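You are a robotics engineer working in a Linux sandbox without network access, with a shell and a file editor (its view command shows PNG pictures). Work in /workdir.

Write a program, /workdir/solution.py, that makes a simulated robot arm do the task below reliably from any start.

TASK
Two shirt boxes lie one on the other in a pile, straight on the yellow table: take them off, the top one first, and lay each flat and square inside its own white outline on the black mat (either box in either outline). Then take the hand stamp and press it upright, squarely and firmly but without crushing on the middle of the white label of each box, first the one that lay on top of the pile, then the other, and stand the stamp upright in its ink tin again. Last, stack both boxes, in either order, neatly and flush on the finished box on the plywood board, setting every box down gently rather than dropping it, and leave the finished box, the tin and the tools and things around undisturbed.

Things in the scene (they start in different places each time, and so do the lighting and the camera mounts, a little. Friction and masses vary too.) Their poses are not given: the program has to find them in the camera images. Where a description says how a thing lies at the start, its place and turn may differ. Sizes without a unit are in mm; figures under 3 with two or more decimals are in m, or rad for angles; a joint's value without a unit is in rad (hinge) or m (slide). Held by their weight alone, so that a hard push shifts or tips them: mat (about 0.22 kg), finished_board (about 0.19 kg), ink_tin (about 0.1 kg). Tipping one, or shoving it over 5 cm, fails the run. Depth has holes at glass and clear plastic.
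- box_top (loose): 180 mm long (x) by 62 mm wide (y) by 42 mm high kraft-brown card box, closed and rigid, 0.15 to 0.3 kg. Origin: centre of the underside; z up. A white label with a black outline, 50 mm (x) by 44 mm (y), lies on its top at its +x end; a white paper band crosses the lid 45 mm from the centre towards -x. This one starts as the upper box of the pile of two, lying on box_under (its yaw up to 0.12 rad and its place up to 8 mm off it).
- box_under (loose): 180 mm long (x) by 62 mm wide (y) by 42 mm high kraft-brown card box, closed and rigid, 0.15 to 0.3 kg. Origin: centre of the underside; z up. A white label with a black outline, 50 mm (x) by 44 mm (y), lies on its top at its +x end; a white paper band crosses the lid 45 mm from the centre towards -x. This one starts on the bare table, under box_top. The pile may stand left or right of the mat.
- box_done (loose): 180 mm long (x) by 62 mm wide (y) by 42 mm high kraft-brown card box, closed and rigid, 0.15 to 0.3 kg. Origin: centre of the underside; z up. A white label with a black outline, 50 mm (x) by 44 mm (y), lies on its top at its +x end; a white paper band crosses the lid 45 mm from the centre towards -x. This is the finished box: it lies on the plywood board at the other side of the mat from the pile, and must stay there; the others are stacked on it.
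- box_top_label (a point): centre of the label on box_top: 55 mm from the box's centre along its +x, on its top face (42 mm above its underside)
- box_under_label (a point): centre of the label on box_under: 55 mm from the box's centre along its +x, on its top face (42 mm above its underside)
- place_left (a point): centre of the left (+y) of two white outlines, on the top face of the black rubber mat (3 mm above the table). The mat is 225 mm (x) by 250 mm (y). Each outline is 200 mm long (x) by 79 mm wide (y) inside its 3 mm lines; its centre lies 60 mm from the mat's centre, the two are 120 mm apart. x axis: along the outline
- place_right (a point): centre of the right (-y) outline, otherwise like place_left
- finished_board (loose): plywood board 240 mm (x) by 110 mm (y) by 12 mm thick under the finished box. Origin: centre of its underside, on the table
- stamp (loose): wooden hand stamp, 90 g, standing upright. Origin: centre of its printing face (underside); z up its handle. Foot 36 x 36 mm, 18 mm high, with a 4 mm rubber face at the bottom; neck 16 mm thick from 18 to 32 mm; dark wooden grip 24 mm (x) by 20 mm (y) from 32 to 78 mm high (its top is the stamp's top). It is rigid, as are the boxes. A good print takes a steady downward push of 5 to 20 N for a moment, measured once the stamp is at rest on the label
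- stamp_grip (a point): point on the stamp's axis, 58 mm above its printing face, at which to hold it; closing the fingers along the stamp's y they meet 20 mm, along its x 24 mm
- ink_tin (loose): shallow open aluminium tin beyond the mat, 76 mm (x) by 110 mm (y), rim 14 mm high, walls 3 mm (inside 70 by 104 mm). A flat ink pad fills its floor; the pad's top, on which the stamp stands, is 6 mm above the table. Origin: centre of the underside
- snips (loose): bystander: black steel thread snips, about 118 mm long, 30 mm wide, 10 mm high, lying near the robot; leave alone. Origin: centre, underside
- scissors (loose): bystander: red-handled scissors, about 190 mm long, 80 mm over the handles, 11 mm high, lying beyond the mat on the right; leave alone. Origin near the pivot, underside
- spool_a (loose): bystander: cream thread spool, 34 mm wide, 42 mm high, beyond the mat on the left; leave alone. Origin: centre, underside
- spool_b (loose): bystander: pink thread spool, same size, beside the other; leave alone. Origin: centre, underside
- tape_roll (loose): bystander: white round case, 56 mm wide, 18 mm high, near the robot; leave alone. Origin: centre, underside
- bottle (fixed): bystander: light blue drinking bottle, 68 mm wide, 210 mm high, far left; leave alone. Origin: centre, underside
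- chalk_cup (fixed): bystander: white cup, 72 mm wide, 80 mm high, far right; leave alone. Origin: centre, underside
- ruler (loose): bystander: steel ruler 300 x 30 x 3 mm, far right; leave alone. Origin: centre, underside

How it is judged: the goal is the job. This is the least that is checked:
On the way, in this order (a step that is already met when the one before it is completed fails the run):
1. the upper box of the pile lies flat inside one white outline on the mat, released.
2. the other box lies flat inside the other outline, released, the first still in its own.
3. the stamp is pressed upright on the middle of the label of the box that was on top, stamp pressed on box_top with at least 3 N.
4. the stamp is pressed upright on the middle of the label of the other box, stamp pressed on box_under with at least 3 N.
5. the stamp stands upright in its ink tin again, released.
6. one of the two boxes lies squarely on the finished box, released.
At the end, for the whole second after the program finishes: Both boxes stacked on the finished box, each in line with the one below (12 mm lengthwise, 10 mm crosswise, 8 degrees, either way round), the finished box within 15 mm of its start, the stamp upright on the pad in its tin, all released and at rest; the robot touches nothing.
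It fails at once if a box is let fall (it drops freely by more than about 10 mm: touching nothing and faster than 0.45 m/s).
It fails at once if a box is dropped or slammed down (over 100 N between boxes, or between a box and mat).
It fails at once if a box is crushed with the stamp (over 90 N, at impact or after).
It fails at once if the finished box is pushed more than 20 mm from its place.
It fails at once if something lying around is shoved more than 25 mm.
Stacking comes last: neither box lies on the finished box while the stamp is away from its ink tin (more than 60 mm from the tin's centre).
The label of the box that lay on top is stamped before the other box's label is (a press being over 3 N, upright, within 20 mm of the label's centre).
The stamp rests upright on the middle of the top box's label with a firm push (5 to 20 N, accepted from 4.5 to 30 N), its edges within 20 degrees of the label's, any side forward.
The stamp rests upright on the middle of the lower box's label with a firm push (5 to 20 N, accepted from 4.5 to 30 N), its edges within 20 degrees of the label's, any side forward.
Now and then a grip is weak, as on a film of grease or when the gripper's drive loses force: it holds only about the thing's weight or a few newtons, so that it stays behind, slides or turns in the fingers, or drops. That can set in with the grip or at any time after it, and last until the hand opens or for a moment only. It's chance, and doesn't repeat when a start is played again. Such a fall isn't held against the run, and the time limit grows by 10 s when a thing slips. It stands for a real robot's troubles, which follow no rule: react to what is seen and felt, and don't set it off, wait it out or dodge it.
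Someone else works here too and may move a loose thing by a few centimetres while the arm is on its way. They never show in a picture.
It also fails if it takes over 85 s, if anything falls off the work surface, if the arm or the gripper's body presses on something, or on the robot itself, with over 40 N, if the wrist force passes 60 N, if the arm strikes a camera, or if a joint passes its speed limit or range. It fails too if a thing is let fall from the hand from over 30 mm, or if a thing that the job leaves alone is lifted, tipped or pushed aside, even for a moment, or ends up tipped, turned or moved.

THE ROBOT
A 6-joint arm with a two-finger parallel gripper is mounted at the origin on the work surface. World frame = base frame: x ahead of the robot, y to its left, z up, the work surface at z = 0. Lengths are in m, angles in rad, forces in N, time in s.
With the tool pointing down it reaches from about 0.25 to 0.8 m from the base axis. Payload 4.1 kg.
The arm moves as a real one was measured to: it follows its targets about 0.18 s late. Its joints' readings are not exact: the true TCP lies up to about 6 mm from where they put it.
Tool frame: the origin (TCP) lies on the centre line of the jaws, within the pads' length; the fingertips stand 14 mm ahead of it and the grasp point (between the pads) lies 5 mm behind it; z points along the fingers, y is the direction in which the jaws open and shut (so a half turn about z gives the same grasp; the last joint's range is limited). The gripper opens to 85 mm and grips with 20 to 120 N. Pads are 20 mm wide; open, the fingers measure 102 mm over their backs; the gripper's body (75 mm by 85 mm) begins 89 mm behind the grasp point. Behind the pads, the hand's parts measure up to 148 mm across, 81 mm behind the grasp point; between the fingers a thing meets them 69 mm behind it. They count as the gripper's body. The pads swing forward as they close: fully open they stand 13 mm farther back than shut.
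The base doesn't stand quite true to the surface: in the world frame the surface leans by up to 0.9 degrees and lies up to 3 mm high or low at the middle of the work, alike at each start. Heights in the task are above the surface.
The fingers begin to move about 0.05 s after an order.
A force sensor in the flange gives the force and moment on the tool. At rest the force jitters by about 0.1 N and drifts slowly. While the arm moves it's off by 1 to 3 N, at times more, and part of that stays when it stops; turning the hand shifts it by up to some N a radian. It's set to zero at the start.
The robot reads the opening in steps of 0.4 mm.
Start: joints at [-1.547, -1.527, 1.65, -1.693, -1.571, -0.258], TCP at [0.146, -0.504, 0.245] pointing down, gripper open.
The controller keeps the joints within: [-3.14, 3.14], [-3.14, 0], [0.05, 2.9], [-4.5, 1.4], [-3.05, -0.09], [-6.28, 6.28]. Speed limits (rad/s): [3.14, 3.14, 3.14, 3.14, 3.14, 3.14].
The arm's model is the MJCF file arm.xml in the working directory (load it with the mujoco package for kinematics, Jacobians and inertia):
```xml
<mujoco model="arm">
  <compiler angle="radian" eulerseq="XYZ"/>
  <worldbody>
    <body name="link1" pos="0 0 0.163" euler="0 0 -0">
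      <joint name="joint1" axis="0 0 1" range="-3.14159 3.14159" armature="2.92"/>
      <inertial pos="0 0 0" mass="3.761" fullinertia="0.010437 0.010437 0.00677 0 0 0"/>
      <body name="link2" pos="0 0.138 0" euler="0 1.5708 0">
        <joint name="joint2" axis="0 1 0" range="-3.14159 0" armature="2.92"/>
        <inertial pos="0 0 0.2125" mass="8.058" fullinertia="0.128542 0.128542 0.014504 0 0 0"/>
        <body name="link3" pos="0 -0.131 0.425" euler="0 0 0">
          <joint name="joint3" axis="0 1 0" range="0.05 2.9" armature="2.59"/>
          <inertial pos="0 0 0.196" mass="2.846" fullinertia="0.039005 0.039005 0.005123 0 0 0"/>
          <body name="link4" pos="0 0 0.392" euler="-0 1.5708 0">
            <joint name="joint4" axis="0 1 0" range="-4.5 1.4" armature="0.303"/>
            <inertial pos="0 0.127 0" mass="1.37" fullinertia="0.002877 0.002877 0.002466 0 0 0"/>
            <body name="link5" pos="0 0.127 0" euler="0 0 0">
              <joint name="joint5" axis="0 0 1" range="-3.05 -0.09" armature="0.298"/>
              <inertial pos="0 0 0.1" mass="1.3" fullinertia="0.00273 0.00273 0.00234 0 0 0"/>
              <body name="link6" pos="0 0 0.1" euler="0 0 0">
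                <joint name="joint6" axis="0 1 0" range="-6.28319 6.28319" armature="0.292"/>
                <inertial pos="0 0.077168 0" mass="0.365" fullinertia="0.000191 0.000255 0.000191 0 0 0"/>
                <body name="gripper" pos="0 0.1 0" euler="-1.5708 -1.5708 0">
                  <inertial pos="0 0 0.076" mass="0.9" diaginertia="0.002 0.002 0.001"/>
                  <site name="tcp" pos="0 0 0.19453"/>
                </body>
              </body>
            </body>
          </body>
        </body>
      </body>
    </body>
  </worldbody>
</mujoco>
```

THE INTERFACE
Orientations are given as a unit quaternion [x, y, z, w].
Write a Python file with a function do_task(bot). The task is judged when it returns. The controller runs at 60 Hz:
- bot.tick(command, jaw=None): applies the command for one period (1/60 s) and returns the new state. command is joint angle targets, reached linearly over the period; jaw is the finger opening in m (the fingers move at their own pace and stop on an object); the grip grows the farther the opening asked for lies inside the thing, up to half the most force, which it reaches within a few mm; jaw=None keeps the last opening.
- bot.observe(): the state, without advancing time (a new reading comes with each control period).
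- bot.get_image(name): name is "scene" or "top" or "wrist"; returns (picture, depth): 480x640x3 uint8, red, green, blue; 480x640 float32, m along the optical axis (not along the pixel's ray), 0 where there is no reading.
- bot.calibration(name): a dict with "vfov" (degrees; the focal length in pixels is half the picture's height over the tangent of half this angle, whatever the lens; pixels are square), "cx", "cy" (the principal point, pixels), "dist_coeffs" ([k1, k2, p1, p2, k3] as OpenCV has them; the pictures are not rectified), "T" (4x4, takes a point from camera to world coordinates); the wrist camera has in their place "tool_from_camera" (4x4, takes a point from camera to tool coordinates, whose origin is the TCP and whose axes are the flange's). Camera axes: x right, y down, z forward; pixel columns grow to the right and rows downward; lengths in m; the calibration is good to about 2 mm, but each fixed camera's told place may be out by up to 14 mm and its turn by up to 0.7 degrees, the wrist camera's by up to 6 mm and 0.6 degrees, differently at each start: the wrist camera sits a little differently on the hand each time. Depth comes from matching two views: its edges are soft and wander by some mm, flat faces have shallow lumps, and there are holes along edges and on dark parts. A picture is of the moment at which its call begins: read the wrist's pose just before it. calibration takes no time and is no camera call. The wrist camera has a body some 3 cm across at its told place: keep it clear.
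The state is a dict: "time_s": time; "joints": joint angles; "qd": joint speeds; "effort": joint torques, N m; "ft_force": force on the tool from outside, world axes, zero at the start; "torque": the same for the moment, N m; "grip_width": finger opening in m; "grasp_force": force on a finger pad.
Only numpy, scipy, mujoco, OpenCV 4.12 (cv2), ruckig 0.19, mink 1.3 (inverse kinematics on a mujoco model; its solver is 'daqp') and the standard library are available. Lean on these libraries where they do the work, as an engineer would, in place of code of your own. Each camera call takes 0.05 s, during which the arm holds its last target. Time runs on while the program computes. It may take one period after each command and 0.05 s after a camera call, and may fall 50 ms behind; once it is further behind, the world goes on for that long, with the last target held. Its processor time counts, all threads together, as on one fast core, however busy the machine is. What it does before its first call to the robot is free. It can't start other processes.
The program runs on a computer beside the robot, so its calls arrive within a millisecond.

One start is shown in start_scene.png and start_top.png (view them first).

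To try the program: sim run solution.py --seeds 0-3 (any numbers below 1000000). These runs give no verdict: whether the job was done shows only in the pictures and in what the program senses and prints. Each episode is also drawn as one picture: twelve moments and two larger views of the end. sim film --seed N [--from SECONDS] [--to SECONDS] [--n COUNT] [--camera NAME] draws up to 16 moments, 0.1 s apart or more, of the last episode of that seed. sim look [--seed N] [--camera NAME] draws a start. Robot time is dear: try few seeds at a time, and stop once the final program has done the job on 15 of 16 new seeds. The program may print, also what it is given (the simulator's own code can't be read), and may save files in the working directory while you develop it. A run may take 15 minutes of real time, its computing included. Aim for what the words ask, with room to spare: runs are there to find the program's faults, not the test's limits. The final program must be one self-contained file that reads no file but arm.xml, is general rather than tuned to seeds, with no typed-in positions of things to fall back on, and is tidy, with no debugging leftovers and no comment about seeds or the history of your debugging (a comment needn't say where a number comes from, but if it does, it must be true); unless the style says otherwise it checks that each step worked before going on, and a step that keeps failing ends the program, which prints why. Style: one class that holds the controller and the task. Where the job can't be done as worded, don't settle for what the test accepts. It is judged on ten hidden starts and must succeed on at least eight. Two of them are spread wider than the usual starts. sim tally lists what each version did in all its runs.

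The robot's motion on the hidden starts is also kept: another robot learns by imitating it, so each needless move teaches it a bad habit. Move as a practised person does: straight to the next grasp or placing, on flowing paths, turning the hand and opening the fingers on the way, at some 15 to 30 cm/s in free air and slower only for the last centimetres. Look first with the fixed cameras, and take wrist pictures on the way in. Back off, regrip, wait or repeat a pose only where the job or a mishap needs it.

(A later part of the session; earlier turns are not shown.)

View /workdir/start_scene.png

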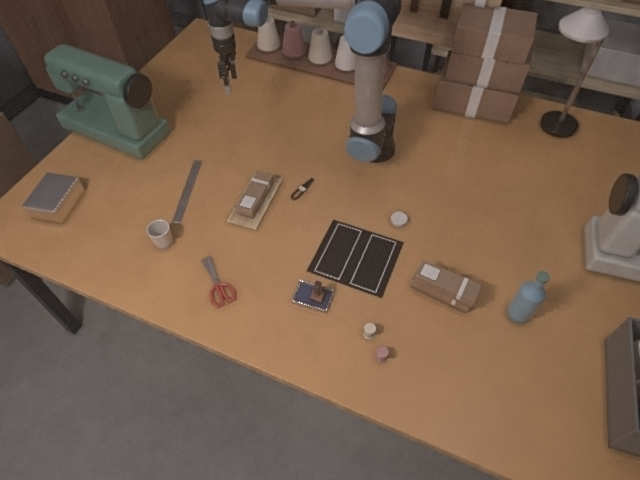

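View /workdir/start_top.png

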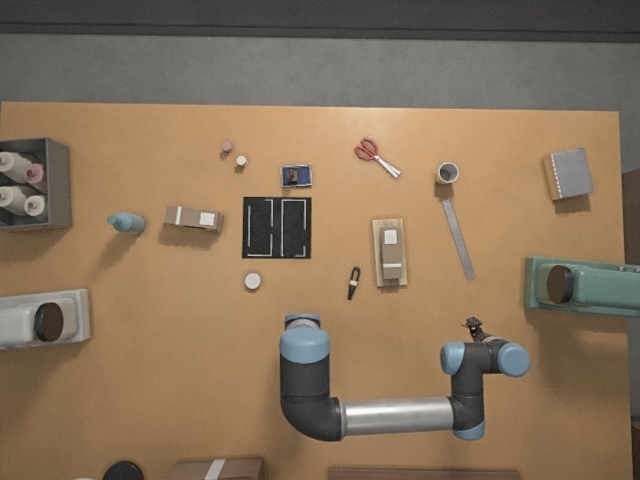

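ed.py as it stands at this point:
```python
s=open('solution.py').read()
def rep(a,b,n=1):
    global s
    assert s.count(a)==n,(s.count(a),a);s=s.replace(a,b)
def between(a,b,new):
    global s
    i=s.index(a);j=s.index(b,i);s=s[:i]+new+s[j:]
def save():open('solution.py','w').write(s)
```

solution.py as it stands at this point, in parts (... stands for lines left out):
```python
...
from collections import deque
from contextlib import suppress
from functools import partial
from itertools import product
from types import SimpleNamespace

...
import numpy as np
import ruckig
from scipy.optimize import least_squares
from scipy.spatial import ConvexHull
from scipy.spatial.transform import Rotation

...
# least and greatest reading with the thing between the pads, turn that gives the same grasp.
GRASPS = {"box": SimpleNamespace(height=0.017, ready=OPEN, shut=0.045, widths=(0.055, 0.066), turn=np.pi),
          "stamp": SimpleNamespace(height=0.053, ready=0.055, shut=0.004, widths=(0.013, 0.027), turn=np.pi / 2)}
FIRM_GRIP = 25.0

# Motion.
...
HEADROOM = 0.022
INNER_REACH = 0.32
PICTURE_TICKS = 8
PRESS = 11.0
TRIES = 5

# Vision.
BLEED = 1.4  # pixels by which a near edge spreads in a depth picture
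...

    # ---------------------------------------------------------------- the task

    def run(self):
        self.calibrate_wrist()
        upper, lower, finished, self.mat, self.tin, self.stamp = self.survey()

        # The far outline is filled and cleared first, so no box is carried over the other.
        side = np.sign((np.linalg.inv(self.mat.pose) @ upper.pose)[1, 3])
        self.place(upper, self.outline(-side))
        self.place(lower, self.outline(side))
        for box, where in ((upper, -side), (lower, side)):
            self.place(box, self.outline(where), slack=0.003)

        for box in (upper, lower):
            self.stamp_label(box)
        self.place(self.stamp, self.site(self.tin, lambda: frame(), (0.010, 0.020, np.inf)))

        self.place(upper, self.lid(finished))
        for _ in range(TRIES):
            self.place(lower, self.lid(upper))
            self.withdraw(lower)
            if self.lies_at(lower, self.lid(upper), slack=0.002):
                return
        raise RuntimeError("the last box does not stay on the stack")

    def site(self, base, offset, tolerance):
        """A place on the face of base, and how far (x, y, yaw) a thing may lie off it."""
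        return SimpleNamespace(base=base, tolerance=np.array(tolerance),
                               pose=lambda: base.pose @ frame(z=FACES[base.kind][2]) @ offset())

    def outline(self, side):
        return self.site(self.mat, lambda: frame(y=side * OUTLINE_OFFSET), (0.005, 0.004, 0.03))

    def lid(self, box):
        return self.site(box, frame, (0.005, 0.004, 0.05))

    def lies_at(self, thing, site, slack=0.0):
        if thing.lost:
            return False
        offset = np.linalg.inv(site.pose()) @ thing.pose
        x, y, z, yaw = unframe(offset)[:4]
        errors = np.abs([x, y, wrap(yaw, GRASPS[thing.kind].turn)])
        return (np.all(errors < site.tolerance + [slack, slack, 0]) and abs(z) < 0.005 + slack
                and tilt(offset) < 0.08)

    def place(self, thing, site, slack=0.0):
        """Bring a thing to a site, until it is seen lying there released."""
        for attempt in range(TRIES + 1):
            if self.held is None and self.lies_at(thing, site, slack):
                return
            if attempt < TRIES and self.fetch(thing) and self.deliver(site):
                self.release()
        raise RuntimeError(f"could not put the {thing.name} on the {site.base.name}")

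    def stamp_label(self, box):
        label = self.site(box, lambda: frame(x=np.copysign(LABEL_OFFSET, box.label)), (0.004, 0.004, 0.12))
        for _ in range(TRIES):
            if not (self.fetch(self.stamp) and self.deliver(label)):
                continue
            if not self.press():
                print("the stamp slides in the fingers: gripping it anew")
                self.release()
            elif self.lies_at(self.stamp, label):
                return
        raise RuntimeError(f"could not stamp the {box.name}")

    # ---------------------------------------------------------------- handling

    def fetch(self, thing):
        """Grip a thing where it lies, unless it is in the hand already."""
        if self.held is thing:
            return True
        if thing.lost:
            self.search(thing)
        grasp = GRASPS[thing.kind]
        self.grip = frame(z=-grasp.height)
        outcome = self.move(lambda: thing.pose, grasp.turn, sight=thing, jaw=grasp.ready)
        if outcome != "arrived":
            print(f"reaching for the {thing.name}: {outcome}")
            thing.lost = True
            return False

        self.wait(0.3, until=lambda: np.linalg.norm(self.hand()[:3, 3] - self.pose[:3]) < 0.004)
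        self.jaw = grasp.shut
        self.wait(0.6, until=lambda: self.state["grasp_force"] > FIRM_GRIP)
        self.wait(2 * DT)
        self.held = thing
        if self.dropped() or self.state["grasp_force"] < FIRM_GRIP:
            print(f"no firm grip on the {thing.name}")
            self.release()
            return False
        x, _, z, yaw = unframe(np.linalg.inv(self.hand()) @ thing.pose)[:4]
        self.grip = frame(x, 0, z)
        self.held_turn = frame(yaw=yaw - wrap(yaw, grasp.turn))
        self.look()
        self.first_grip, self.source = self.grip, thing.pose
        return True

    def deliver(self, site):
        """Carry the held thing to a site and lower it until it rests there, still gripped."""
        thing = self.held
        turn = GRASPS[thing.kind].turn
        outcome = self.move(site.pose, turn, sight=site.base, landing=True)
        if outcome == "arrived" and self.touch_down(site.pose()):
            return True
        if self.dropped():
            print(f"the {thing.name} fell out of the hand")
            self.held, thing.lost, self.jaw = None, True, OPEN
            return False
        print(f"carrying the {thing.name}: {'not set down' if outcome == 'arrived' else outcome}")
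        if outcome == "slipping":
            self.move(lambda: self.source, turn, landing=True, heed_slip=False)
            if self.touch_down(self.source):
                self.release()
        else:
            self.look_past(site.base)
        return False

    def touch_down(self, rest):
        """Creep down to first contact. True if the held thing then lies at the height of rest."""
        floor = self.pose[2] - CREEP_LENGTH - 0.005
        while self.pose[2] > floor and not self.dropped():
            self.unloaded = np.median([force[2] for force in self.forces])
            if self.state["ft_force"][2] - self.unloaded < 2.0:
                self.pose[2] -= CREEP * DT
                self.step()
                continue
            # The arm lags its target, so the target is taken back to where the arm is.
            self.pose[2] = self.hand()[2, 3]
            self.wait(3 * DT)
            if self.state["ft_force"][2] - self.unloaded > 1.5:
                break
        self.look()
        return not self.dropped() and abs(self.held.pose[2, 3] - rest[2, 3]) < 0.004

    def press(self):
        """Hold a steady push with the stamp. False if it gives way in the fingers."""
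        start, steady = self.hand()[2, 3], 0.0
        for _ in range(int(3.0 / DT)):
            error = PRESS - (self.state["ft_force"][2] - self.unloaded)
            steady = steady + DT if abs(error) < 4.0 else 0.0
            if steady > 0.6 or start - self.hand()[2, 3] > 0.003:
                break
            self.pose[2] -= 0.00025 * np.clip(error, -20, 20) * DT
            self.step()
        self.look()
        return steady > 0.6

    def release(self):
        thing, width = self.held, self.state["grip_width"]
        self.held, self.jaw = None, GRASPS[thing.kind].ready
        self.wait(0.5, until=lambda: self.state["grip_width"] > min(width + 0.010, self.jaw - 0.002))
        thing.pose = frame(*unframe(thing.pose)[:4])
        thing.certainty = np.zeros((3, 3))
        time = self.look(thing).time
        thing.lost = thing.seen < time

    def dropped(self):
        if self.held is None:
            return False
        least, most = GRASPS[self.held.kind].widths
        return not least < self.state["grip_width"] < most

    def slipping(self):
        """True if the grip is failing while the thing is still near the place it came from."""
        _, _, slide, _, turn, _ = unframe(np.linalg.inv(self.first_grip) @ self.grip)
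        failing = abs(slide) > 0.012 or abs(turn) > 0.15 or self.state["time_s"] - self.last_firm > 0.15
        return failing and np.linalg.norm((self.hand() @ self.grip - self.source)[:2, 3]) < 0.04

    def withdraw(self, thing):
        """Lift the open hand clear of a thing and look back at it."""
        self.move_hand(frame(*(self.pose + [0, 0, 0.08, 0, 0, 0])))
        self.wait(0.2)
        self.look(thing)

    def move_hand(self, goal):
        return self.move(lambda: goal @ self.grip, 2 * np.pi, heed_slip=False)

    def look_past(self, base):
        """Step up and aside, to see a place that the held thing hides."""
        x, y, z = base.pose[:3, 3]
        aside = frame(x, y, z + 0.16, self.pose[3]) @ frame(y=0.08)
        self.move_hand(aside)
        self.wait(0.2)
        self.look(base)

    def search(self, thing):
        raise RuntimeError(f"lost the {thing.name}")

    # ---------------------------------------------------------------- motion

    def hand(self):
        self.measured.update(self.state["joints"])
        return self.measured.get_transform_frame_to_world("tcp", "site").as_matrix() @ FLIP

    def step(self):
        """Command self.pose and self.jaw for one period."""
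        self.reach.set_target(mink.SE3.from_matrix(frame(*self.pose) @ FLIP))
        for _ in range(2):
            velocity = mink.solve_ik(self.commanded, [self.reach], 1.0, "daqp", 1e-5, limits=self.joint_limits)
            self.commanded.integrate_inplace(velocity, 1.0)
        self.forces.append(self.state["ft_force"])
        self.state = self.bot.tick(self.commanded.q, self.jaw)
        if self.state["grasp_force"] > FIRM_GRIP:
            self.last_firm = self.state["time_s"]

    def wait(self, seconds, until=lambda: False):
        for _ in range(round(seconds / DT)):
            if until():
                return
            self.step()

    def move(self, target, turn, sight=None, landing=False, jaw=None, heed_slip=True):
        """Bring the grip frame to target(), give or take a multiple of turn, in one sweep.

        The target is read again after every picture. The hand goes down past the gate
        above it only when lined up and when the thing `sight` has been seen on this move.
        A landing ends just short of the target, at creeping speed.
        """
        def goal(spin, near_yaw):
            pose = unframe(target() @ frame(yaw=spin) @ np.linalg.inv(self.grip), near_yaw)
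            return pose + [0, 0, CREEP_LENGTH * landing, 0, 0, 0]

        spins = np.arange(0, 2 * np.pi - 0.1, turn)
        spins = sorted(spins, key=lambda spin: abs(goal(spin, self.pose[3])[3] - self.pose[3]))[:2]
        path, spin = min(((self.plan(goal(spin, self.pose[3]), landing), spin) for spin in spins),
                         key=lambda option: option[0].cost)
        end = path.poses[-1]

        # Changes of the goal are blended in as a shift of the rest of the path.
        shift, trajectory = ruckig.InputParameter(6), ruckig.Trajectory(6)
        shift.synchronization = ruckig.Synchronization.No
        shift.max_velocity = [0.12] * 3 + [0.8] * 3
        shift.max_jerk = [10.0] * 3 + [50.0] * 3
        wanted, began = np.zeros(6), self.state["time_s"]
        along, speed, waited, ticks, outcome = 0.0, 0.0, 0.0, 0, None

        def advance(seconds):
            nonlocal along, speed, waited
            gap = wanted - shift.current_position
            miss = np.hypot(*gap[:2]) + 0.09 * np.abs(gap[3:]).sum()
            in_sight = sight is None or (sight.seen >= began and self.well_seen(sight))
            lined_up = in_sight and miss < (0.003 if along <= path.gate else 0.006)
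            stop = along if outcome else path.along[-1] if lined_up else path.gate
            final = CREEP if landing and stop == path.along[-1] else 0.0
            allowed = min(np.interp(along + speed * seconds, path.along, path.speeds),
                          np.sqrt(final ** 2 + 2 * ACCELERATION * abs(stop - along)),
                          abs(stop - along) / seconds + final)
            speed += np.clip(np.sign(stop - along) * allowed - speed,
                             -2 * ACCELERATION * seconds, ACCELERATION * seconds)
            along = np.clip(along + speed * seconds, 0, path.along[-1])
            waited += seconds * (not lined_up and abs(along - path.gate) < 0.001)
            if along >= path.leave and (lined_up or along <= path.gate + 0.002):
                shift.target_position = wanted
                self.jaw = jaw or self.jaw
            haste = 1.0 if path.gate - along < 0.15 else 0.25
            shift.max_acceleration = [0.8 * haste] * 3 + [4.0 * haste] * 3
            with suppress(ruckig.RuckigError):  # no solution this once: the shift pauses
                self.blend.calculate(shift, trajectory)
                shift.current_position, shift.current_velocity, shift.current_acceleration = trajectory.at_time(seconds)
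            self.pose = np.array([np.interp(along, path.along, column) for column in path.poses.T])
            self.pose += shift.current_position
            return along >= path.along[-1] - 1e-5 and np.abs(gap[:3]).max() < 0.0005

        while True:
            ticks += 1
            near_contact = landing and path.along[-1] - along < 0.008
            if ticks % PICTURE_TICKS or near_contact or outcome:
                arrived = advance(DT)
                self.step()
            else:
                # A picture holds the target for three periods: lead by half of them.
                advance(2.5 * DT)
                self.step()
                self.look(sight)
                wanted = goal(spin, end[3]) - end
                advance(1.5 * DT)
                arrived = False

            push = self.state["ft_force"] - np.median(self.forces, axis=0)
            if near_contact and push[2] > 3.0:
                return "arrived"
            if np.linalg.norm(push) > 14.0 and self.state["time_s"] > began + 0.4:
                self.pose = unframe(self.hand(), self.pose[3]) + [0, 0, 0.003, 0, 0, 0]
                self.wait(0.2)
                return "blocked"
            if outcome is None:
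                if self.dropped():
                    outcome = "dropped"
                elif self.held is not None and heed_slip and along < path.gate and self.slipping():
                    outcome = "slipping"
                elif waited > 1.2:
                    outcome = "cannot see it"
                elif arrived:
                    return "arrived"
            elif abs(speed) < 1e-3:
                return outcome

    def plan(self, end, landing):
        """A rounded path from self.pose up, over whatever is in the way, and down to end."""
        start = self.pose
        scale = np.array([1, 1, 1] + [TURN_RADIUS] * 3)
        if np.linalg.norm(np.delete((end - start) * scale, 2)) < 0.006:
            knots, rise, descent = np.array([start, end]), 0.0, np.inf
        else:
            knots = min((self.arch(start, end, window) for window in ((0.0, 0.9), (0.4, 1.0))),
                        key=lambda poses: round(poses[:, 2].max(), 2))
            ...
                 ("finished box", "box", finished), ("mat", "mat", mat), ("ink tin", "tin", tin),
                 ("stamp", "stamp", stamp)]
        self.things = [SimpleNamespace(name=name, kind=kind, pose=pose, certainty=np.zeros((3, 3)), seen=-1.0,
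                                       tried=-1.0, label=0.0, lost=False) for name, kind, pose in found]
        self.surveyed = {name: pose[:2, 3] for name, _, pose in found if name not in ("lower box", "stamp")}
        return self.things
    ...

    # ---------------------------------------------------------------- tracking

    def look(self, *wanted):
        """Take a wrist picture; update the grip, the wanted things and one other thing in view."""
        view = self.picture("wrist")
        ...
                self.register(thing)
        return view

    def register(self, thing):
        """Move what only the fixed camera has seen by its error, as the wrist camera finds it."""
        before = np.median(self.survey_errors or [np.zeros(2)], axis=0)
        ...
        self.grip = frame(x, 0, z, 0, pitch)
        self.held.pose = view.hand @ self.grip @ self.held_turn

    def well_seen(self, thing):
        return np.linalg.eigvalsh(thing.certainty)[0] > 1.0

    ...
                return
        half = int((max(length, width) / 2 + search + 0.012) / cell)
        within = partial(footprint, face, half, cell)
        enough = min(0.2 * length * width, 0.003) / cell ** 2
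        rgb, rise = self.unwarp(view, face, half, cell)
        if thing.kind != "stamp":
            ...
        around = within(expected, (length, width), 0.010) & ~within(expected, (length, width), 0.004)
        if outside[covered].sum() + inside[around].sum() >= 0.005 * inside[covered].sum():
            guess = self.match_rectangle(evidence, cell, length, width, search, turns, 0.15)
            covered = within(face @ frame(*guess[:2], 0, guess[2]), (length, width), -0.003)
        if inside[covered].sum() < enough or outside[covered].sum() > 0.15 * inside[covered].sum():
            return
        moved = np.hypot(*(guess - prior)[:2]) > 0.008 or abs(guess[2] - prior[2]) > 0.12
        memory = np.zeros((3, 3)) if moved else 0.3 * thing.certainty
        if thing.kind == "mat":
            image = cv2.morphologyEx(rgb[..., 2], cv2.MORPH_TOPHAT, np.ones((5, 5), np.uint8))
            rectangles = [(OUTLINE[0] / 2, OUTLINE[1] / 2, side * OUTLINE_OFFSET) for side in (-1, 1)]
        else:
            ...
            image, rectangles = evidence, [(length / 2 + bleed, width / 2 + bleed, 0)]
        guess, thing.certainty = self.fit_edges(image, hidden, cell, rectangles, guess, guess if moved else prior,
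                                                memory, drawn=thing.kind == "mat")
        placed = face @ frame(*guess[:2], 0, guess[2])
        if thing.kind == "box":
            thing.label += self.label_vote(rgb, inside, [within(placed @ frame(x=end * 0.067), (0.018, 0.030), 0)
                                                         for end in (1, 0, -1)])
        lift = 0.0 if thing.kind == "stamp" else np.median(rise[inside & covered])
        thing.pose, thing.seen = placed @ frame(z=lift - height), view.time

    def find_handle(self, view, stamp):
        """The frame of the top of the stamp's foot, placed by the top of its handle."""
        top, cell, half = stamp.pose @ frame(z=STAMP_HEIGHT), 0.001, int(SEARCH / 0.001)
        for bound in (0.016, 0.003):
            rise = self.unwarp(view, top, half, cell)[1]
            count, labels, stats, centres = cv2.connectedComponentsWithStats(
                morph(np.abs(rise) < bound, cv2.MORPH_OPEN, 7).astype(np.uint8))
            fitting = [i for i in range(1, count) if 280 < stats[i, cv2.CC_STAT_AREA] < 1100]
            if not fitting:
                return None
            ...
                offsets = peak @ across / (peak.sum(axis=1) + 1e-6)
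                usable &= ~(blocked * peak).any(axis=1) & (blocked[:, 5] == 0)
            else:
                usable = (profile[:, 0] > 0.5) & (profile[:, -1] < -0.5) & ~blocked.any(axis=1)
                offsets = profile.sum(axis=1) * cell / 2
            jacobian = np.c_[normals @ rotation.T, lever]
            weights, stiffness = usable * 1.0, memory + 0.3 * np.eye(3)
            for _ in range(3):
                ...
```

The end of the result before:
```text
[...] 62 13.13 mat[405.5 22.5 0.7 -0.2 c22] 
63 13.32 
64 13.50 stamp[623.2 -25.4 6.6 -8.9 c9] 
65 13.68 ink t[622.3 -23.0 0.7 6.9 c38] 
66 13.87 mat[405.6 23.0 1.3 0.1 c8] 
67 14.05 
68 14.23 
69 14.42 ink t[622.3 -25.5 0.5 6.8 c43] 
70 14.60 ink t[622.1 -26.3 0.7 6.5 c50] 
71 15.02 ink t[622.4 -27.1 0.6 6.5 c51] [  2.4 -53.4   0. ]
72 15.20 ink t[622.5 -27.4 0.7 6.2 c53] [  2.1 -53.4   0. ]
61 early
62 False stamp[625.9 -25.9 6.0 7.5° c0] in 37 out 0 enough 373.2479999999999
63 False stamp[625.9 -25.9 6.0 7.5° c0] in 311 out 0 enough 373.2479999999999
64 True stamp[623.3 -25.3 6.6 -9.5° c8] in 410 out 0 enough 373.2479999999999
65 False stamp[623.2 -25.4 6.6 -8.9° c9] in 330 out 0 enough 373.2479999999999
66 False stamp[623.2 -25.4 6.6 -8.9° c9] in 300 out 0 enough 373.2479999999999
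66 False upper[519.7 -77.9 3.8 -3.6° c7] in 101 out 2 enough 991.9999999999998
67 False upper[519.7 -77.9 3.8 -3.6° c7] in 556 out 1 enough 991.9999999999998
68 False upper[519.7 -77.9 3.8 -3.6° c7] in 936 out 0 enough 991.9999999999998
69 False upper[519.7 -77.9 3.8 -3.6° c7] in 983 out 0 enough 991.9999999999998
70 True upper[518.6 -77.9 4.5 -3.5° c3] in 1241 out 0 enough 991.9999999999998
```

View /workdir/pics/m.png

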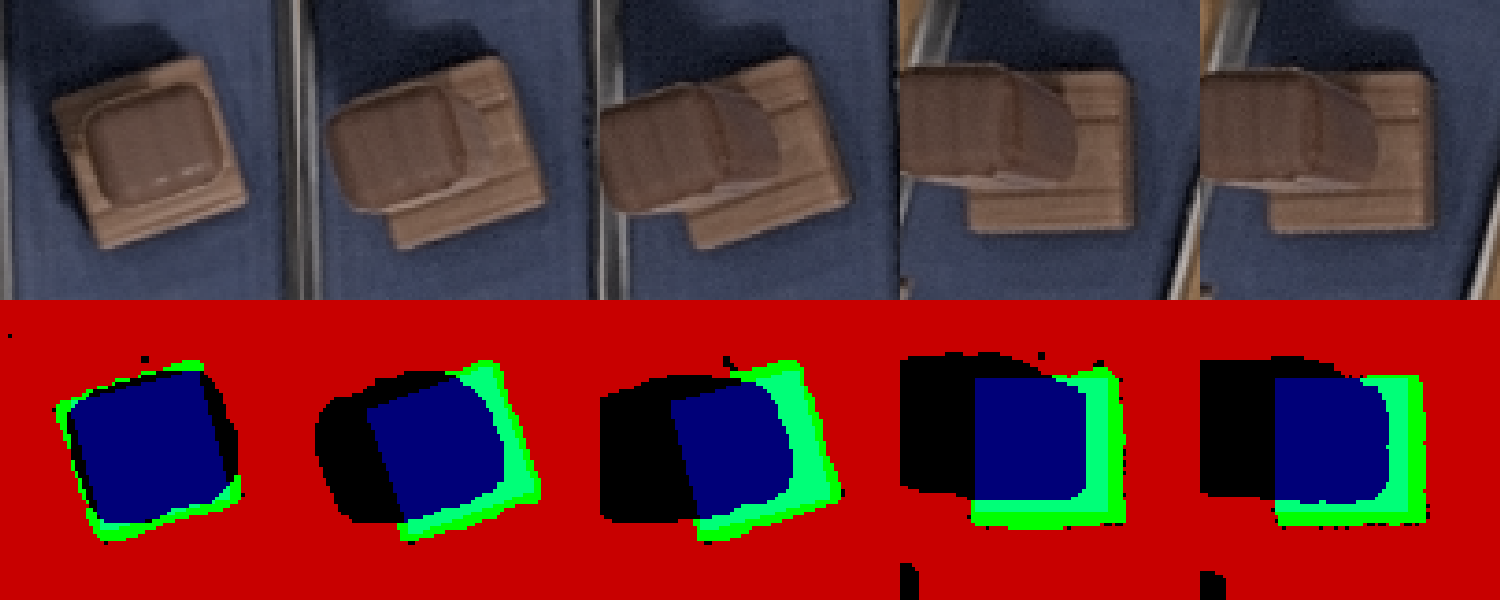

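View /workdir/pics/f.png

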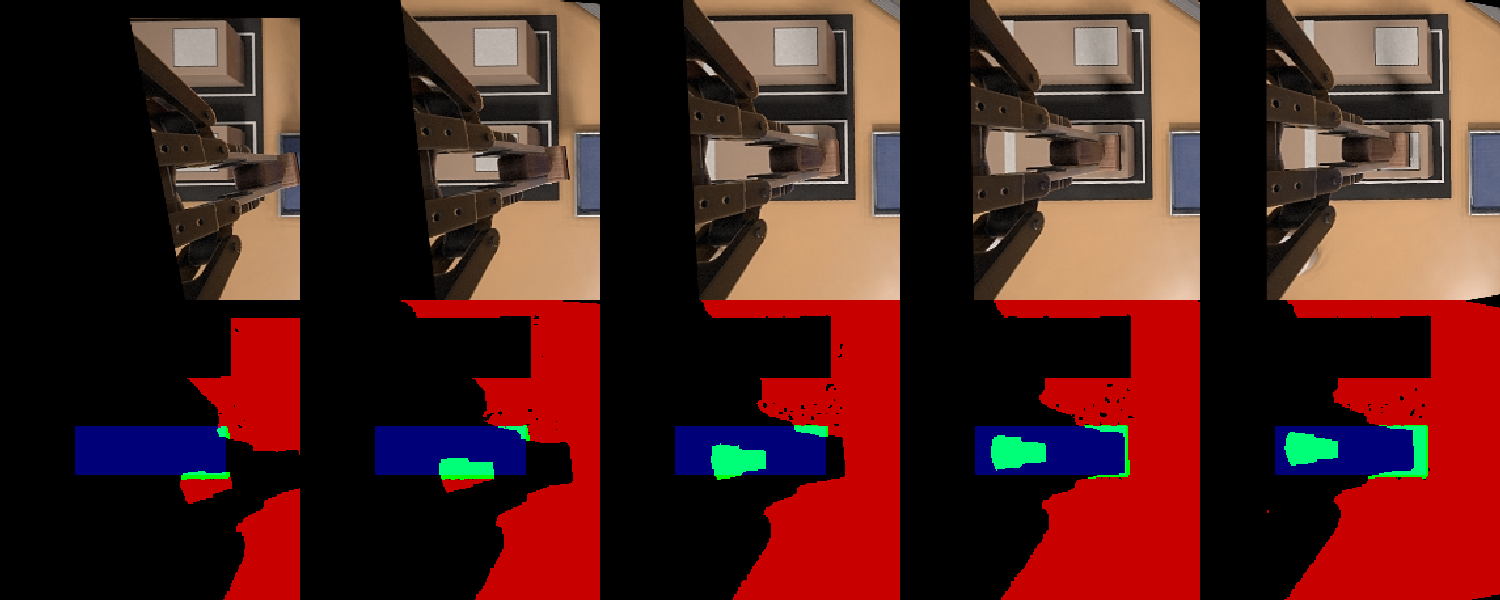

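```bash
cd /workdir; python - <<'E'
from ed import *
between("    def run(self):","    # ---------------------------------------------------------------- motion",'''    def run(self):
        self.calibrate_wrist()
        upper, lower, finished, mat, tin, stamp = self.survey()

        # The far outline is filled and cleared first, so no box is carried over the other.
        side = np.sign((np.linalg.inv(mat.pose) @ upper.pose)[1, 3])
        far = self.site(mat, (0.006, 0.005), y=-side * OUTLINE_OFFSET)
        near = self.site(mat, (0.006, 0.005), y=side * OUTLINE_OFFSET)
        self.place(upper, far)
        self.place(lower, near)
        self.place(upper, far, slack=0.002)

        for box in (upper, lower):
            self.stamp_label(stamp, box)
        self.place(stamp, self.site(tin, (0.008, 0.025)))

        self.place(upper, self.site(finished, (0.006, 0.006)))
        top = self.site(upper, (0.006, 0.006))
        for _ in range(TRIES):
            self.place(lower, top)
            self.look_from(frame(*self.pose + [0, 0, 0.07, 0, 0, 0]), lower)
            if self.lies_at(lower, top, slack=0.002):
                return
        raise RuntimeError("the last box does not stay on the stack")

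    @staticmethod
    def site(base, tolerance, x=0.0, y=0.0):
        """A place on the face of base, and how far along and across a thing may lie off it."""
        return SimpleNamespace(base=base, tolerance=np.array(tolerance),
                               pose=lambda: base.pose @ frame(x, y, FACES[base.kind][2]))

    @staticmethod
    def lies_at(thing, site, slack=0.0):
        offset = np.linalg.inv(site.pose()) @ thing.pose
        x, y, z, yaw = unframe(offset)[:4]
        swing = FACES[thing.kind][0] / 2 * abs(wrap(yaw, GRASPS[thing.kind].turn))
        return (not thing.lost and np.all([abs(x), abs(y) + swing] < site.tolerance + slack)
                and abs(z) < 0.005 + slack and tilt(offset) < 0.08)

    def place(self, thing, site, slack=0.0):
        """Bring a thing to a site, until it is seen lying there released."""
        for attempt in range(TRIES + 1):
            if self.held is None and self.lies_at(thing, site, slack):
                return
            if attempt < TRIES and self.fetch(thing) and self.deliver(site):
                self.release(site.base)
        raise RuntimeError(f"could not put the {thing.name} on the {site.base.name}")

    def stamp_label(self, stamp, box):
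        for _ in range(TRIES):
            if not self.fetch(stamp):
                continue
            label = self.site(box, (0.004, 0.005), x=np.copysign(LABEL_OFFSET, box.label))
            if not self.deliver(label):
                continue
            if not self.press():
                print("the stamp slides in the fingers: gripping it anew")
                self.release(box)
            elif self.lies_at(stamp, label):
                return
        raise RuntimeError(f"could not stamp the {box.name}")

    # ---------------------------------------------------------------- handling

    def fetch(self, thing):
        """Grip a thing where it lies, unless it is in the hand already."""
        if self.held is thing:
            return True
        if thing.lost:
            self.search(thing)
        grasp = GRASPS[thing.kind]
        self.grip = frame(z=-grasp.height)
        outcome = self.move(lambda: thing.pose, grasp.turn, sight=thing, jaw=grasp.ready)
        if outcome != "arrived":
            print(f"reaching for the {thing.name}: {outcome}")
            thing.lost = True
            return False

        self.close(grasp)
        self.held, self.source = thing, thing.pose
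        x, _, z, yaw = unframe(np.linalg.inv(self.hand()) @ thing.pose)[:4]
        self.grip, self.held_turn = frame(x, 0, z), frame(yaw=yaw - wrap(yaw, grasp.turn))
        self.look()
        self.first_grip = self.grip
        if self.dropped() or not self.firm():
            print(f"no firm grip on the {thing.name}")
            self.release()
        return self.held is thing

    def close(self, grasp):
        """Squeeze gradually, rising a little: the pads swing forward and would push the thing down."""
        self.wait(0.3, until=lambda: np.linalg.norm(self.hand()[:3, 3] - self.pose[:3]) < 0.005)
        self.jaw = grasp.widths[1] - 0.002
        self.wait(0.4, until=lambda: self.state["grip_width"] < self.jaw + 0.010)
        ceiling = self.pose[2] + 0.002
        for _ in range(round(0.5 / DT)):
            self.jaw = max(self.jaw - 0.06 * DT, grasp.shut)
            self.pose[2] = min(self.pose[2] + 0.010 * DT, ceiling)
            self.step()
            if self.firm():
                break
        self.jaw = grasp.shut

    def deliver(self, site):
        """Carry the held thing to a site and lower it until it rests there, still gripped."""
        thing, began = self.held, self.state["time_s"]
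        turn = GRASPS[thing.kind].turn
        for _ in range(2 * TRIES):
            outcome = self.move(site.pose, turn, sight=site.base, since=began, landing=True)
            if outcome == "arrived" and self.touch_down(site.pose()):
                return True
            if outcome == "the grip gives":
                self.wait(0.1)
                self.look()
            if self.dropped():
                print(f"the {thing.name} fell out of the hand")
                self.held, thing.lost, self.jaw = None, True, GRASPS[thing.kind].ready
                return False
            print(f"carrying the {thing.name}: {'not set down' if outcome == 'arrived' else outcome}")
            if outcome != "the grip gives":
                x, y, z = site.pose()[:3, 3]
                self.look_from(frame(x, y, z + 0.13, self.pose[3]) @ frame(y=0.08), site.base)
            elif self.just_lifted() and (not self.firm() or self.has_slid(self.first_grip, 0.010)):
                if self.put_back():
                    return False
        return False

    def put_back(self):
        """Set the held thing down again on what it came from, to grip it anew."""
        x, y, z, yaw = unframe(self.held.pose @ np.linalg.inv(self.held_turn))[:4]
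        rest = frame(x, y, self.source[2, 3], yaw)
        if z - rest[2, 3] > 0.002:
            if self.move(lambda: rest, 2 * np.pi, landing=True) != "arrived" or not self.touch_down(rest):
                return False
        self.release()
        return True

    def touch_down(self, rest):
        """Creep down to first contact. True if the held thing then lies at the height of rest."""
        floor = self.pose[2] - CREEP_LENGTH - 0.005
        while self.pose[2] > floor and not self.dropped():
            self.unloaded = np.median([force[2] for force in self.forces])
            if self.state["ft_force"][2] - self.unloaded < 2.0:
                self.pose[2] -= CREEP * DT
                self.step()
                continue
            # The arm lags its target, so the target is taken back to where the arm is.
            self.pose[2] = self.hand()[2, 3]
            self.wait(2 * DT)
            if self.state["ft_force"][2] - self.unloaded > 1.5:
                break
        self.look()
        return not self.dropped() and abs(self.held.pose[2, 3] - rest[2, 3]) < 0.004

    def press(self):
        """Hold a steady push with the stamp. False if it gives way in the fingers."""
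        start, steady = self.hand()[2, 3], 0.0
        self.pose[2] -= 0.00025
        for _ in range(round(3.0 / DT)):
            error = PRESS - (self.state["ft_force"][2] - self.unloaded)
            steady = steady + DT if abs(error) < 4.0 else 0.0
            if steady > PRESS_TIME or start - self.hand()[2, 3] > 0.002:
                break
            self.pose[2] -= 0.0002 * np.clip(error, -20, 20) * DT
            self.step()
        self.look()
        return steady > PRESS_TIME

    def release(self, base=None):
        """Open the fingers and see where the thing has come to lie."""
        thing, width = self.held, self.state["grip_width"]
        self.held, self.jaw = None, GRASPS[thing.kind].ready
        self.wait(0.5, until=lambda: self.state["grip_width"] > min(width + 0.010, self.jaw - 0.002))
        thing.pose, thing.certainty = frame(*unframe(thing.pose)[:4]), np.zeros((3, 3))
        view = self.look(thing, base)
        thing.lost = thing.seen < view.time

    def firm(self):
        return self.state["grasp_force"] > FIRM_GRIP

    def dropped(self):
        if self.held is None:
            return False
        least, most = GRASPS[self.held.kind].widths
        return not least < self.state["grip_width"] < most

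    def has_slid(self, earlier_grip, distance):
        x, _, z, _, pitch, _ = unframe(np.linalg.inv(earlier_grip) @ self.grip)
        return max(np.hypot(x, z), FACES[self.held.kind][0] / 2 * abs(pitch)) > distance

    def just_lifted(self):
        return np.linalg.norm((self.hand() @ self.grip - self.source)[:2, 3]) < 0.015

    def look_from(self, hand, *wanted):
        self.move(lambda: hand @ self.grip, 2 * np.pi)
        self.wait(0.15)
        return self.look(*wanted)

    def search(self, thing):
        """Find a lost thing: from where the hand is, from higher up, then with the fixed cameras."""
        self.wait(0.25)
        if self.locate(self.picture("wrist"), thing):
            return
        x, y = thing.pose[:2, 3]
        if self.locate(self.look_from(frame(x, y, 0.22, self.pose[3]) @ frame(x=-0.03)), thing):
            return
        for name in ("scene", "top"):
            points = self.stray_points(self.fixed_picture(name), thing, 0.5, 0.025)
            if points is not None:
                x, y = thing.pose[:2, 3] = np.median(points[:, :2], axis=0)
                if self.locate(self.look_from(frame(x, y, 0.22, self.pose[3]) @ frame(x=-0.03)), thing):
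                    return
        raise RuntimeError(f"the {thing.name} is not to be found the right way up")

''')
between("    def step(self):","    def plan(self",'''    def step(self):
        """Command self.pose and self.jaw for one period."""
        self.reach.set_target(mink.SE3.from_matrix(frame(*self.pose) @ FLIP))
        for _ in range(2):
            velocity = mink.solve_ik(self.commanded, [self.reach], 1.0, "daqp", 1e-5, limits=self.joint_limits)
            self.commanded.integrate_inplace(velocity, 1.0)
        self.forces.append(self.state["ft_force"])
        self.state = self.bot.tick(self.commanded.q, self.jaw)

    def wait(self, seconds, until=lambda: False):
        for _ in range(round(seconds / DT)):
            if until():
                return
            self.step()

    def halt(self, lift=0.0):
        """Stop short: at once in height, within a fraction of the arm's lag sideways."""
        actual = unframe(self.hand(), self.pose[3])
        self.pose = actual + [0.5, 0.5, 0, 0.5, 0.5, 0.5] * (self.pose - actual) + [0, 0, lift, 0, 0, 0]

    def move(self, target, turn, sight=None, since=None, landing=False, jaw=None):
        """Bring the grip frame to target(), give or take a multiple of turn, in one sweep.

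        The target is read again after every picture. The hand passes the gate above it only
        when lined up and when the thing `sight` has been seen (`since`, or on this move).
        A landing ends just short of the target, at creeping speed. Returns how it ended.
        """
        def goal(spin, near_yaw):
            pose = unframe(target() @ frame(yaw=spin) @ np.linalg.inv(self.grip), near_yaw)
            return pose + [0, 0, CREEP_LENGTH * landing, 0, 0, 0]

        began, carrying = self.state["time_s"], self.held is not None
        spins = np.arange(0, 2 * np.pi - 0.1, turn)
        spins = sorted(spins, key=lambda spin: abs(goal(spin, self.pose[3])[3] - self.pose[3]))[:2]
        path, spin = min(((self.plan(goal(spin, self.pose[3]), landing), spin) for spin in spins),
                         key=lambda option: option[0].cost)
        end, length = path.poses[-1], path.along[-1]

        # Changes of the goal are blended in as a shift of the rest of the path.
        shift, trajectory = ruckig.InputParameter(6), ruckig.Trajectory(6)
        shift.synchronization = ruckig.Synchronization.No
        shift.max_velocity = [0.12] * 3 + [0.8] * 3
        shift.max_jerk = [10.0] * 3 + [50.0] * 3
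        wanted, along, speed, waited = np.zeros(6), 0.0, 0.0, 0.0

        def advance(seconds):
            nonlocal along, speed, waited
            gap = wanted - shift.current_position
            miss = np.hypot(*gap[:2]) + 0.09 * np.abs(gap[3:]).sum()
            in_sight = sight is None or (sight.sure and sight.seen >= (since or began))
            lined_up = in_sight and miss < (0.003 if along <= path.gate else 0.006)
            stop = length if lined_up else path.gate
            final = CREEP if landing and lined_up else 0.0
            allowed = min(np.interp(along + speed * seconds, path.along, path.speeds),
                          np.sqrt(final ** 2 + 2 * ACCELERATION * abs(stop - along)),
                          abs(stop - along) / seconds + final)
            speed += np.clip(np.sign(stop - along) * allowed - speed,
                             -2 * ACCELERATION * seconds, ACCELERATION * seconds)
            along = np.clip(along + speed * seconds, 0, length)
            waited += seconds * (not lined_up and abs(along - path.gate) < 0.001)
            if along >= path.leave and (lined_up or along <= path.gate + 0.002):
                shift.target_position = wanted
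                self.jaw = jaw or self.jaw
            haste = 1.0 if path.gate - along < 0.15 else 0.25
            shift.max_acceleration = [0.8 * haste] * 3 + [4.0 * haste] * 3
            with suppress(ruckig.RuckigError):  # no solution this once: the shift pauses
                self.blend.calculate(shift, trajectory)
                shift.current_position, shift.current_velocity, shift.current_acceleration = trajectory.at_time(seconds)
            self.pose = np.array([np.interp(along, path.along, column) for column in path.poses.T])
            self.pose += shift.current_position
            if landing and along > path.gate:
                self.pose[2] = max(self.pose[2], min(end[2] + wanted[2], self.hand()[2, 3]))
            return along >= length - 1e-5 and np.abs(gap[:3]).max() < 0.0005

        for tick in count(1):
            grip, squeeze = self.grip, self.state["grasp_force"]
            closing_in = landing and along > max(path.gate + 0.001, length - 0.008)
            watching = sight is not None and self.in_view(sight)
            if closing_in or tick % (PICTURE_TICKS if watching else 2 * PICTURE_TICKS) or not (watching or carrying):
                arrived = advance(DT)
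                self.step()
            else:
                # A picture holds the target for three periods: lead by half of them.
                advance(2.5 * DT)
                self.step()
                self.look(sight)
                wanted = goal(spin, end[3]) - end
                advance(1.5 * DT)
                arrived = False

            push = self.state["ft_force"] - np.median(self.forces, axis=0)
            if closing_in and push[2] > 3.0:
                return "arrived"
            if np.linalg.norm(push) > 14.0 and self.state["time_s"] > began + 0.4:
                self.halt(lift=0.003)
                self.wait(0.2)
                return "blocked"
            if self.dropped():
                self.halt(lift=0.003)
                return "dropped"
            if carrying and not closing_in and (self.just_lifted() or (landing and length - along < 0.03)):
                if (squeeze > FIRM_GRIP and not self.firm()) or self.has_slid(grip, 0.004):
                    self.halt()
                    return "the grip gives"
            if waited > 1.0:
                return "not in sight"
            if arrived:
                return "arrived"

''')
rep("import product","import count, product")
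rep("            count, labels, stats, centres =","            _, labels, stats, centres =")
rep("for i in range(1, count) if 280","for i in range(1, len(stats)) if 280")
rep("FIRM_GRIP = 25.0","FIRM_GRIP = 45.0")
rep("PRESS = 11.0\n","PRESS = 11.0\nPRESS_TIME = 0.6\n")
rep('''            knots, rise, descent = np.array([start, end]), 0.0, np.inf
''','''            knots, rise, descent = np.array([start, end]), 0.0, np.inf
''')
between("    def look(self, *wanted):","    def register",'''    def in_view(self, thing):
        x, y, z = apply(np.linalg.inv(self.hand() @ self.cameras["wrist"].mount), thing.pose[:3, 3])
        margin = FACES[thing.kind][0] / 3
        return thing is not self.held and not thing.lost and abs(x) < 0.75 * z + margin and abs(y) < 0.55 * z + margin

    def look(self, *wanted):
        """Take a wrist picture; update the grip and two things in view, the wanted ones first."""
        view = self.picture("wrist")
        if self.held is not None and not self.dropped():
            self.measure_grip(view)
        names = [thing.name for thing in wanted if thing is not None]
        shown = sorted(filter(self.in_view, self.things), key=lambda thing: (thing.name not in names, thing.tried))
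        for thing in shown[:2]:
            thing.tried = view.time
            self.track(view, thing)
            if thing.sure and thing.name in self.surveyed:
                self.register(thing)
        return view

''')
between("    def well_seen","    def track","")
rep("tried=-1.0, label","tried=-1.0, sure=False, label")
rep("enough = min(0.2 * length * width, 0.003) / cell ** 2","enough = (0.00005 if thing.kind == \"stamp\" else 0.0022) / cell ** 2")
rep('''0.15)
            covered = within(face @ frame(*guess[:2], 0, guess[2]), (length, width), -0.003)
        if inside[covered].sum() < enough or outside[covered].sum() > 0.15 * inside[covered].sum():
            return
        moved = np.hypot(*(guess - prior)[:2]) > 0.008 or abs(guess[2] - prior[2]) > 0.12
''','''0.15)
            covered = within(face @ frame(*guess[:2], 0, guess[2]), (length, width), -0.003)
        moved = np.hypot(*(guess - prior)[:2]) > 0.008 or abs(guess[2] - prior[2]) > 0.12
        shown = inside[covered].sum()
        if shown < (enough if moved else enough / 2) or outside[covered].sum() > 0.15 * shown:
            return
''')
rep('''        placed = face @ frame(*guess[:2], 0, guess[2])
''','''        thing.sure = (thing.sure and not moved) or np.linalg.eigvalsh(thing.certainty)[0] > 1.0
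        placed = face @ frame(*guess[:2], 0, guess[2])
''')
rep('''                usable = (profile[:, 0] > 0.5) & (profile[:, -1] < -0.5) & ~blocked.any(axis=1)
                offsets = profile.sum(axis=1) * cell / 2
''','''                # Only the part of a profile from its first sample on the face outwards counts.
                counts = np.maximum.accumulate(profile > 0.9, axis=1)
                spoilt = np.where(counts, blocked > 0, profile < -0.5).any(axis=1)
                usable = counts[:, -1] & (profile[:, -1] < -0.5) & ~spoilt
                offsets = np.where(counts, profile, 1).sum(axis=1) * cell / 2
''')
rep('''    def find_handle(self''','''    def stray_points(self, view, thing, radius, margin):
        """The largest patch near a lost thing that is not the hand, an obstacle or another thing."""
        points = self.cloud(view, view.pose, 2)
        stray = ((points[..., 2] > CLUTTER_HEIGHT + 0.002) & (points[..., 2] < 0.16)
                 & (np.linalg.norm(points[..., :2] - thing.pose[:2, 3], axis=2) < radius))
        candidates = points[stray]
        known = cKDTree(np.vstack([self.obstacles, [0, 0, 0]])).query(candidates)[0] < 0.012 + margin
        in_hand = apply(np.linalg.inv(view.hand), candidates)
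        beside = np.abs(in_hand[:, 1]) > self.state["grip_width"] / 2 - margin
        known |= (in_hand[:, 2] > 0.06) | (beside & (np.abs(in_hand[:, 0]) < 0.015 + margin) & (in_hand[:, 2] > -0.014)
                                           & (np.abs(in_hand[:, 1]) < 0.075))
        for other in self.things:
            if other.kind in SOLIDS and other is not thing:
                known |= solid_distance(other.kind, apply(np.linalg.inv(other.pose), candidates)) < margin
        stray[stray] = ~known
        _, labels, stats, _ = cv2.connectedComponentsWithStats(morph(stray, cv2.MORPH_OPEN, 3).astype(np.uint8))
        return points[labels == 1 + stats[1:, cv2.CC_STAT_AREA].argmax()] if len(stats) > 1 else None

    def locate(self, view, thing):
        """Find a lost thing in a wrist picture, at whatever height and lean it has come to rest."""
        points = self.stray_points(view, thing, 0.2, 0.006)
        if points is None or len(points) < 60:
            return False
        yaw = unframe(thing.pose)[3]
        if thing.kind == "box":
            # The lid is the plane that most points lie on.
            samples = points[np.random.default_rng(0).integers(len(points), size=(100, 3))]
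            normals = np.cross(samples[:, 1] - samples[:, 0], samples[:, 2] - samples[:, 0])
            normals /= np.linalg.norm(normals, axis=1, keepdims=True) + 1e-12
            on_plane = np.abs(np.einsum("ijk,ik->ij", points - samples[:, :1], normals)) < 0.0015
            points = points[on_plane[(on_plane.sum(axis=1) * (np.abs(normals[:, 2]) > 0.75)).argmax()]]
            middle = points.mean(axis=0)
            axes = np.linalg.svd(points - middle, full_matrices=False)[2]
            up, along = axes[2] * np.sign(axes[2, 2]), axes[0] * np.sign(axes[0, :2] @ [np.cos(yaw), np.sin(yaw)])
            pose = frame(*middle)
            pose[:3, :3] = np.column_stack([along, np.cross(up, along), up])
            if tilt(pose) < 0.03:
                pose = frame(*unframe(pose)[:4])
            pose = pose @ frame(z=-BOX[2])
        else:
            top = points[points[:, 2] > np.percentile(points[:, 2], 98) - 0.005]
            pose = frame(*top.mean(axis=0), yaw) @ frame(z=-STAMP_HEIGHT)
        found = SimpleNamespace(**{**vars(thing), "pose": pose, "certainty": np.zeros((3, 3)), "sure": False})
        thing.lost = True
        self.track(view, found)
        if found.sure:
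            vars(thing).update(vars(found), lost=False, label=found.label - thing.label)
        return found.sure

    def find_handle(self''')
rep("import ConvexHull","import ConvexHull, cKDTree")
save()
E
python mkdev.py; sim run dev.py --seeds 4-7
```

```text
seed 4: ran (36.67 s, 0.15 s of it while the program computed)
  peaks (forces smoothed over 0.04 s; joint_speed as a share of its limit): {'wrist_N': 23.35, 'joint_speed': 0.44}
  printed:
    LOG data/run_1799219163_17657
    5.85 touch True upper box [-0.1  0.   0.6] 0.0 w 59.6
    11.22 touch True lower box [-0.1  0.   0.2] 0.0 w 59.6
    16.27 touch True stamp [ 0.  -0.  -0.5] -0.0 w 17.7
    17.10 press True 11.1 N
    19.08 touch True stamp [-0.1 -0.  -0.3] 0.0 w 17.7
    19.90 press True 11.2 N
    22.42 touch True stamp [-0.2 -0.   0.1] 0.0 w 17.7
    27.52 touch True upper box [0.3 0.  0.4] 0.0 w 59.6
    34.25 touch True lower box [-0.   0.   0.4] 0.0 w 59.6
    35.37 DONE
    upper box[517.5 428.5 57.6 19.7d t0.0] lower box[517.2 428.2 99.9 19.9d t0.0] finished box[516.6 430.2 15.5 20.0d t0.0] mat[481.0 -1.7 1.0 -4.2d t0.0] ink tin[665.0 24.9 1.3 -0.6d t0.0] stamp[665.5 24.2 7.2 -2.2d t0.0]
seed 5: ran (40.27 s, 0.12 s of it while the program computed)
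  peaks (forces smoothed over 0.04 s; joint_speed as a share of its limit): {'wrist_N': 19.63, 'joint_speed': 0.41}
  printed:
    LOG data/run_1799219163_17660
    8.38 touch True upper box [-0.6  0.  -0.8] 0.0 w 59.6
    14.57 touch True lower box [-0.1  0.   0.4] 0.0 w 59.6
    19.00 SLID [ 0.1 -7.5] 0.0 pic 65
    carrying the stamp: the grip gives
    20.05 touch True stamp [-0.  -0.1 -0.4] -0.0 w 17.0
    20.90 press True 11.1 N
    22.92 touch True stamp [-0.1 -0.  -0.5] 0.0 w 17.0
    23.75 press True 11.0 N
    26.20 touch True stamp [-0.1 -0.  -0.1] -0.0 w 17.0
    31.33 touch True upper box [ 0. -0. -0.] 0.0 w 59.6
    37.85 touch True lower box [-0.1 -0.   0. ] 0.0 w 59.6
    38.97 DONE
    upper box[417.5 -363.0 53.4 -42.1d t0.0] lower box[417.2 -362.5 95.5 -42.3d t0.0] finished box[418.2 -365.1 11.3 -42.3d t0.0] mat[525.9 4.6 0.6 -2.8d t0.0] ink tin[702.1 53.5 1.9 1.8d t0.0] stamp[701.3 53.7 8.0 0.3d t0.0]
seed 6: ran (39.05 s, 0.18 s of it while the program computed)
  peaks (forces smoothed over 0.04 s; joint_speed as a share of its limit): {'wrist_N': 28.14, 'joint_speed': 0.42}
  printed:
    LOG data/run_1799219163_17663
    8.40 touch True upper box [-0.1  0.  -0.2] 0.0 w 59.6
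    14.13 touch True lower box [-0.1 -0.   0.4] 0.0 w 59.6
    19.08 touch True stamp [-0.2 -0.   0.2] 0.0 w 17.7
    19.97 press True 11.3 N
    21.85 touch True stamp [-0.1 -0.   0.3] 0.0 w 17.7
    22.77 press True 11.1 N
    25.02 touch True stamp [-0. -0.  0.] 0.0 w 17.7
    30.15 touch True upper box [0.  0.  0.2] -0.0 w 59.6
    36.63 touch True lower box [0.  0.  0.5] -0.0 w 59.6
    37.75 DONE
    upper box[580.0 -284.5 53.8 16.9d t0.0] lower box[579.0 -284.9 96.2 16.6d t0.0] finished box[581.6 -285.2 11.9 17.2d t0.0] mat[436.8 102.3 0.4 -2.6d t0.0] ink tin[636.2 43.8 1.3 -4.5d t0.0] stamp[634.5 37.6 7.6 -5.2d t0.0]
seed 7: ran (35.21 s, 0.11 s of it while the program computed)
  peaks (forces smoothed over 0.04 s; joint_speed as a share of its limit): {'wrist_N': 29.9, 'joint_speed': 0.26}
  printed:
    LOG data/run_1799219163_17661
    5.79 touch True upper box [-0.   0.   0.2] 0.0 w 59.6
    11.49 touch True lower box [-0.1  0.   0.1] 0.0 w 59.6
    16.07 touch True stamp [ 0.2 -0.  -1.1] -0.0 w 17.7
    16.94 press True 11.3 N
    18.99 touch True stamp [ 0.2 -0.1 -0.8] 0.0 w 17.7
    19.86 press True 10.9 N
    22.01 touch True stamp [ 0.2 -0.  -0.2] 0.0 w 17.7
    26.79 touch True upper box [0.1 0.  0.5] 0.0 w 59.6
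    32.79 touch True lower box [0.  0.  0.5] 0.0 w 59.6
    33.91 DONE
    upper box[547.8 252.9 55.4 22.9d t0.0] lower box[548.3 253.0 98.1 22.7d t0.0] finished box[544.3 253.4 13.3 22.8d t0.0] mat[415.1 -59.4 2.4 -2.4d t0.0] ink tin[594.4 -62.6 2.2 -6.4d t0.0] stamp[594.1 -59.1 5.7 -6.5d t0.0]
seed 4 drawn, picture: /workdir/pics/film_25_4.png
seed 5 drawn, picture: /workdir/pics/film_25_5.png
seed 6 drawn, picture: /workdir/pics/film_25_6.png
seed 7 drawn, picture: /workdir/pics/film_25_7.png
4 run
```

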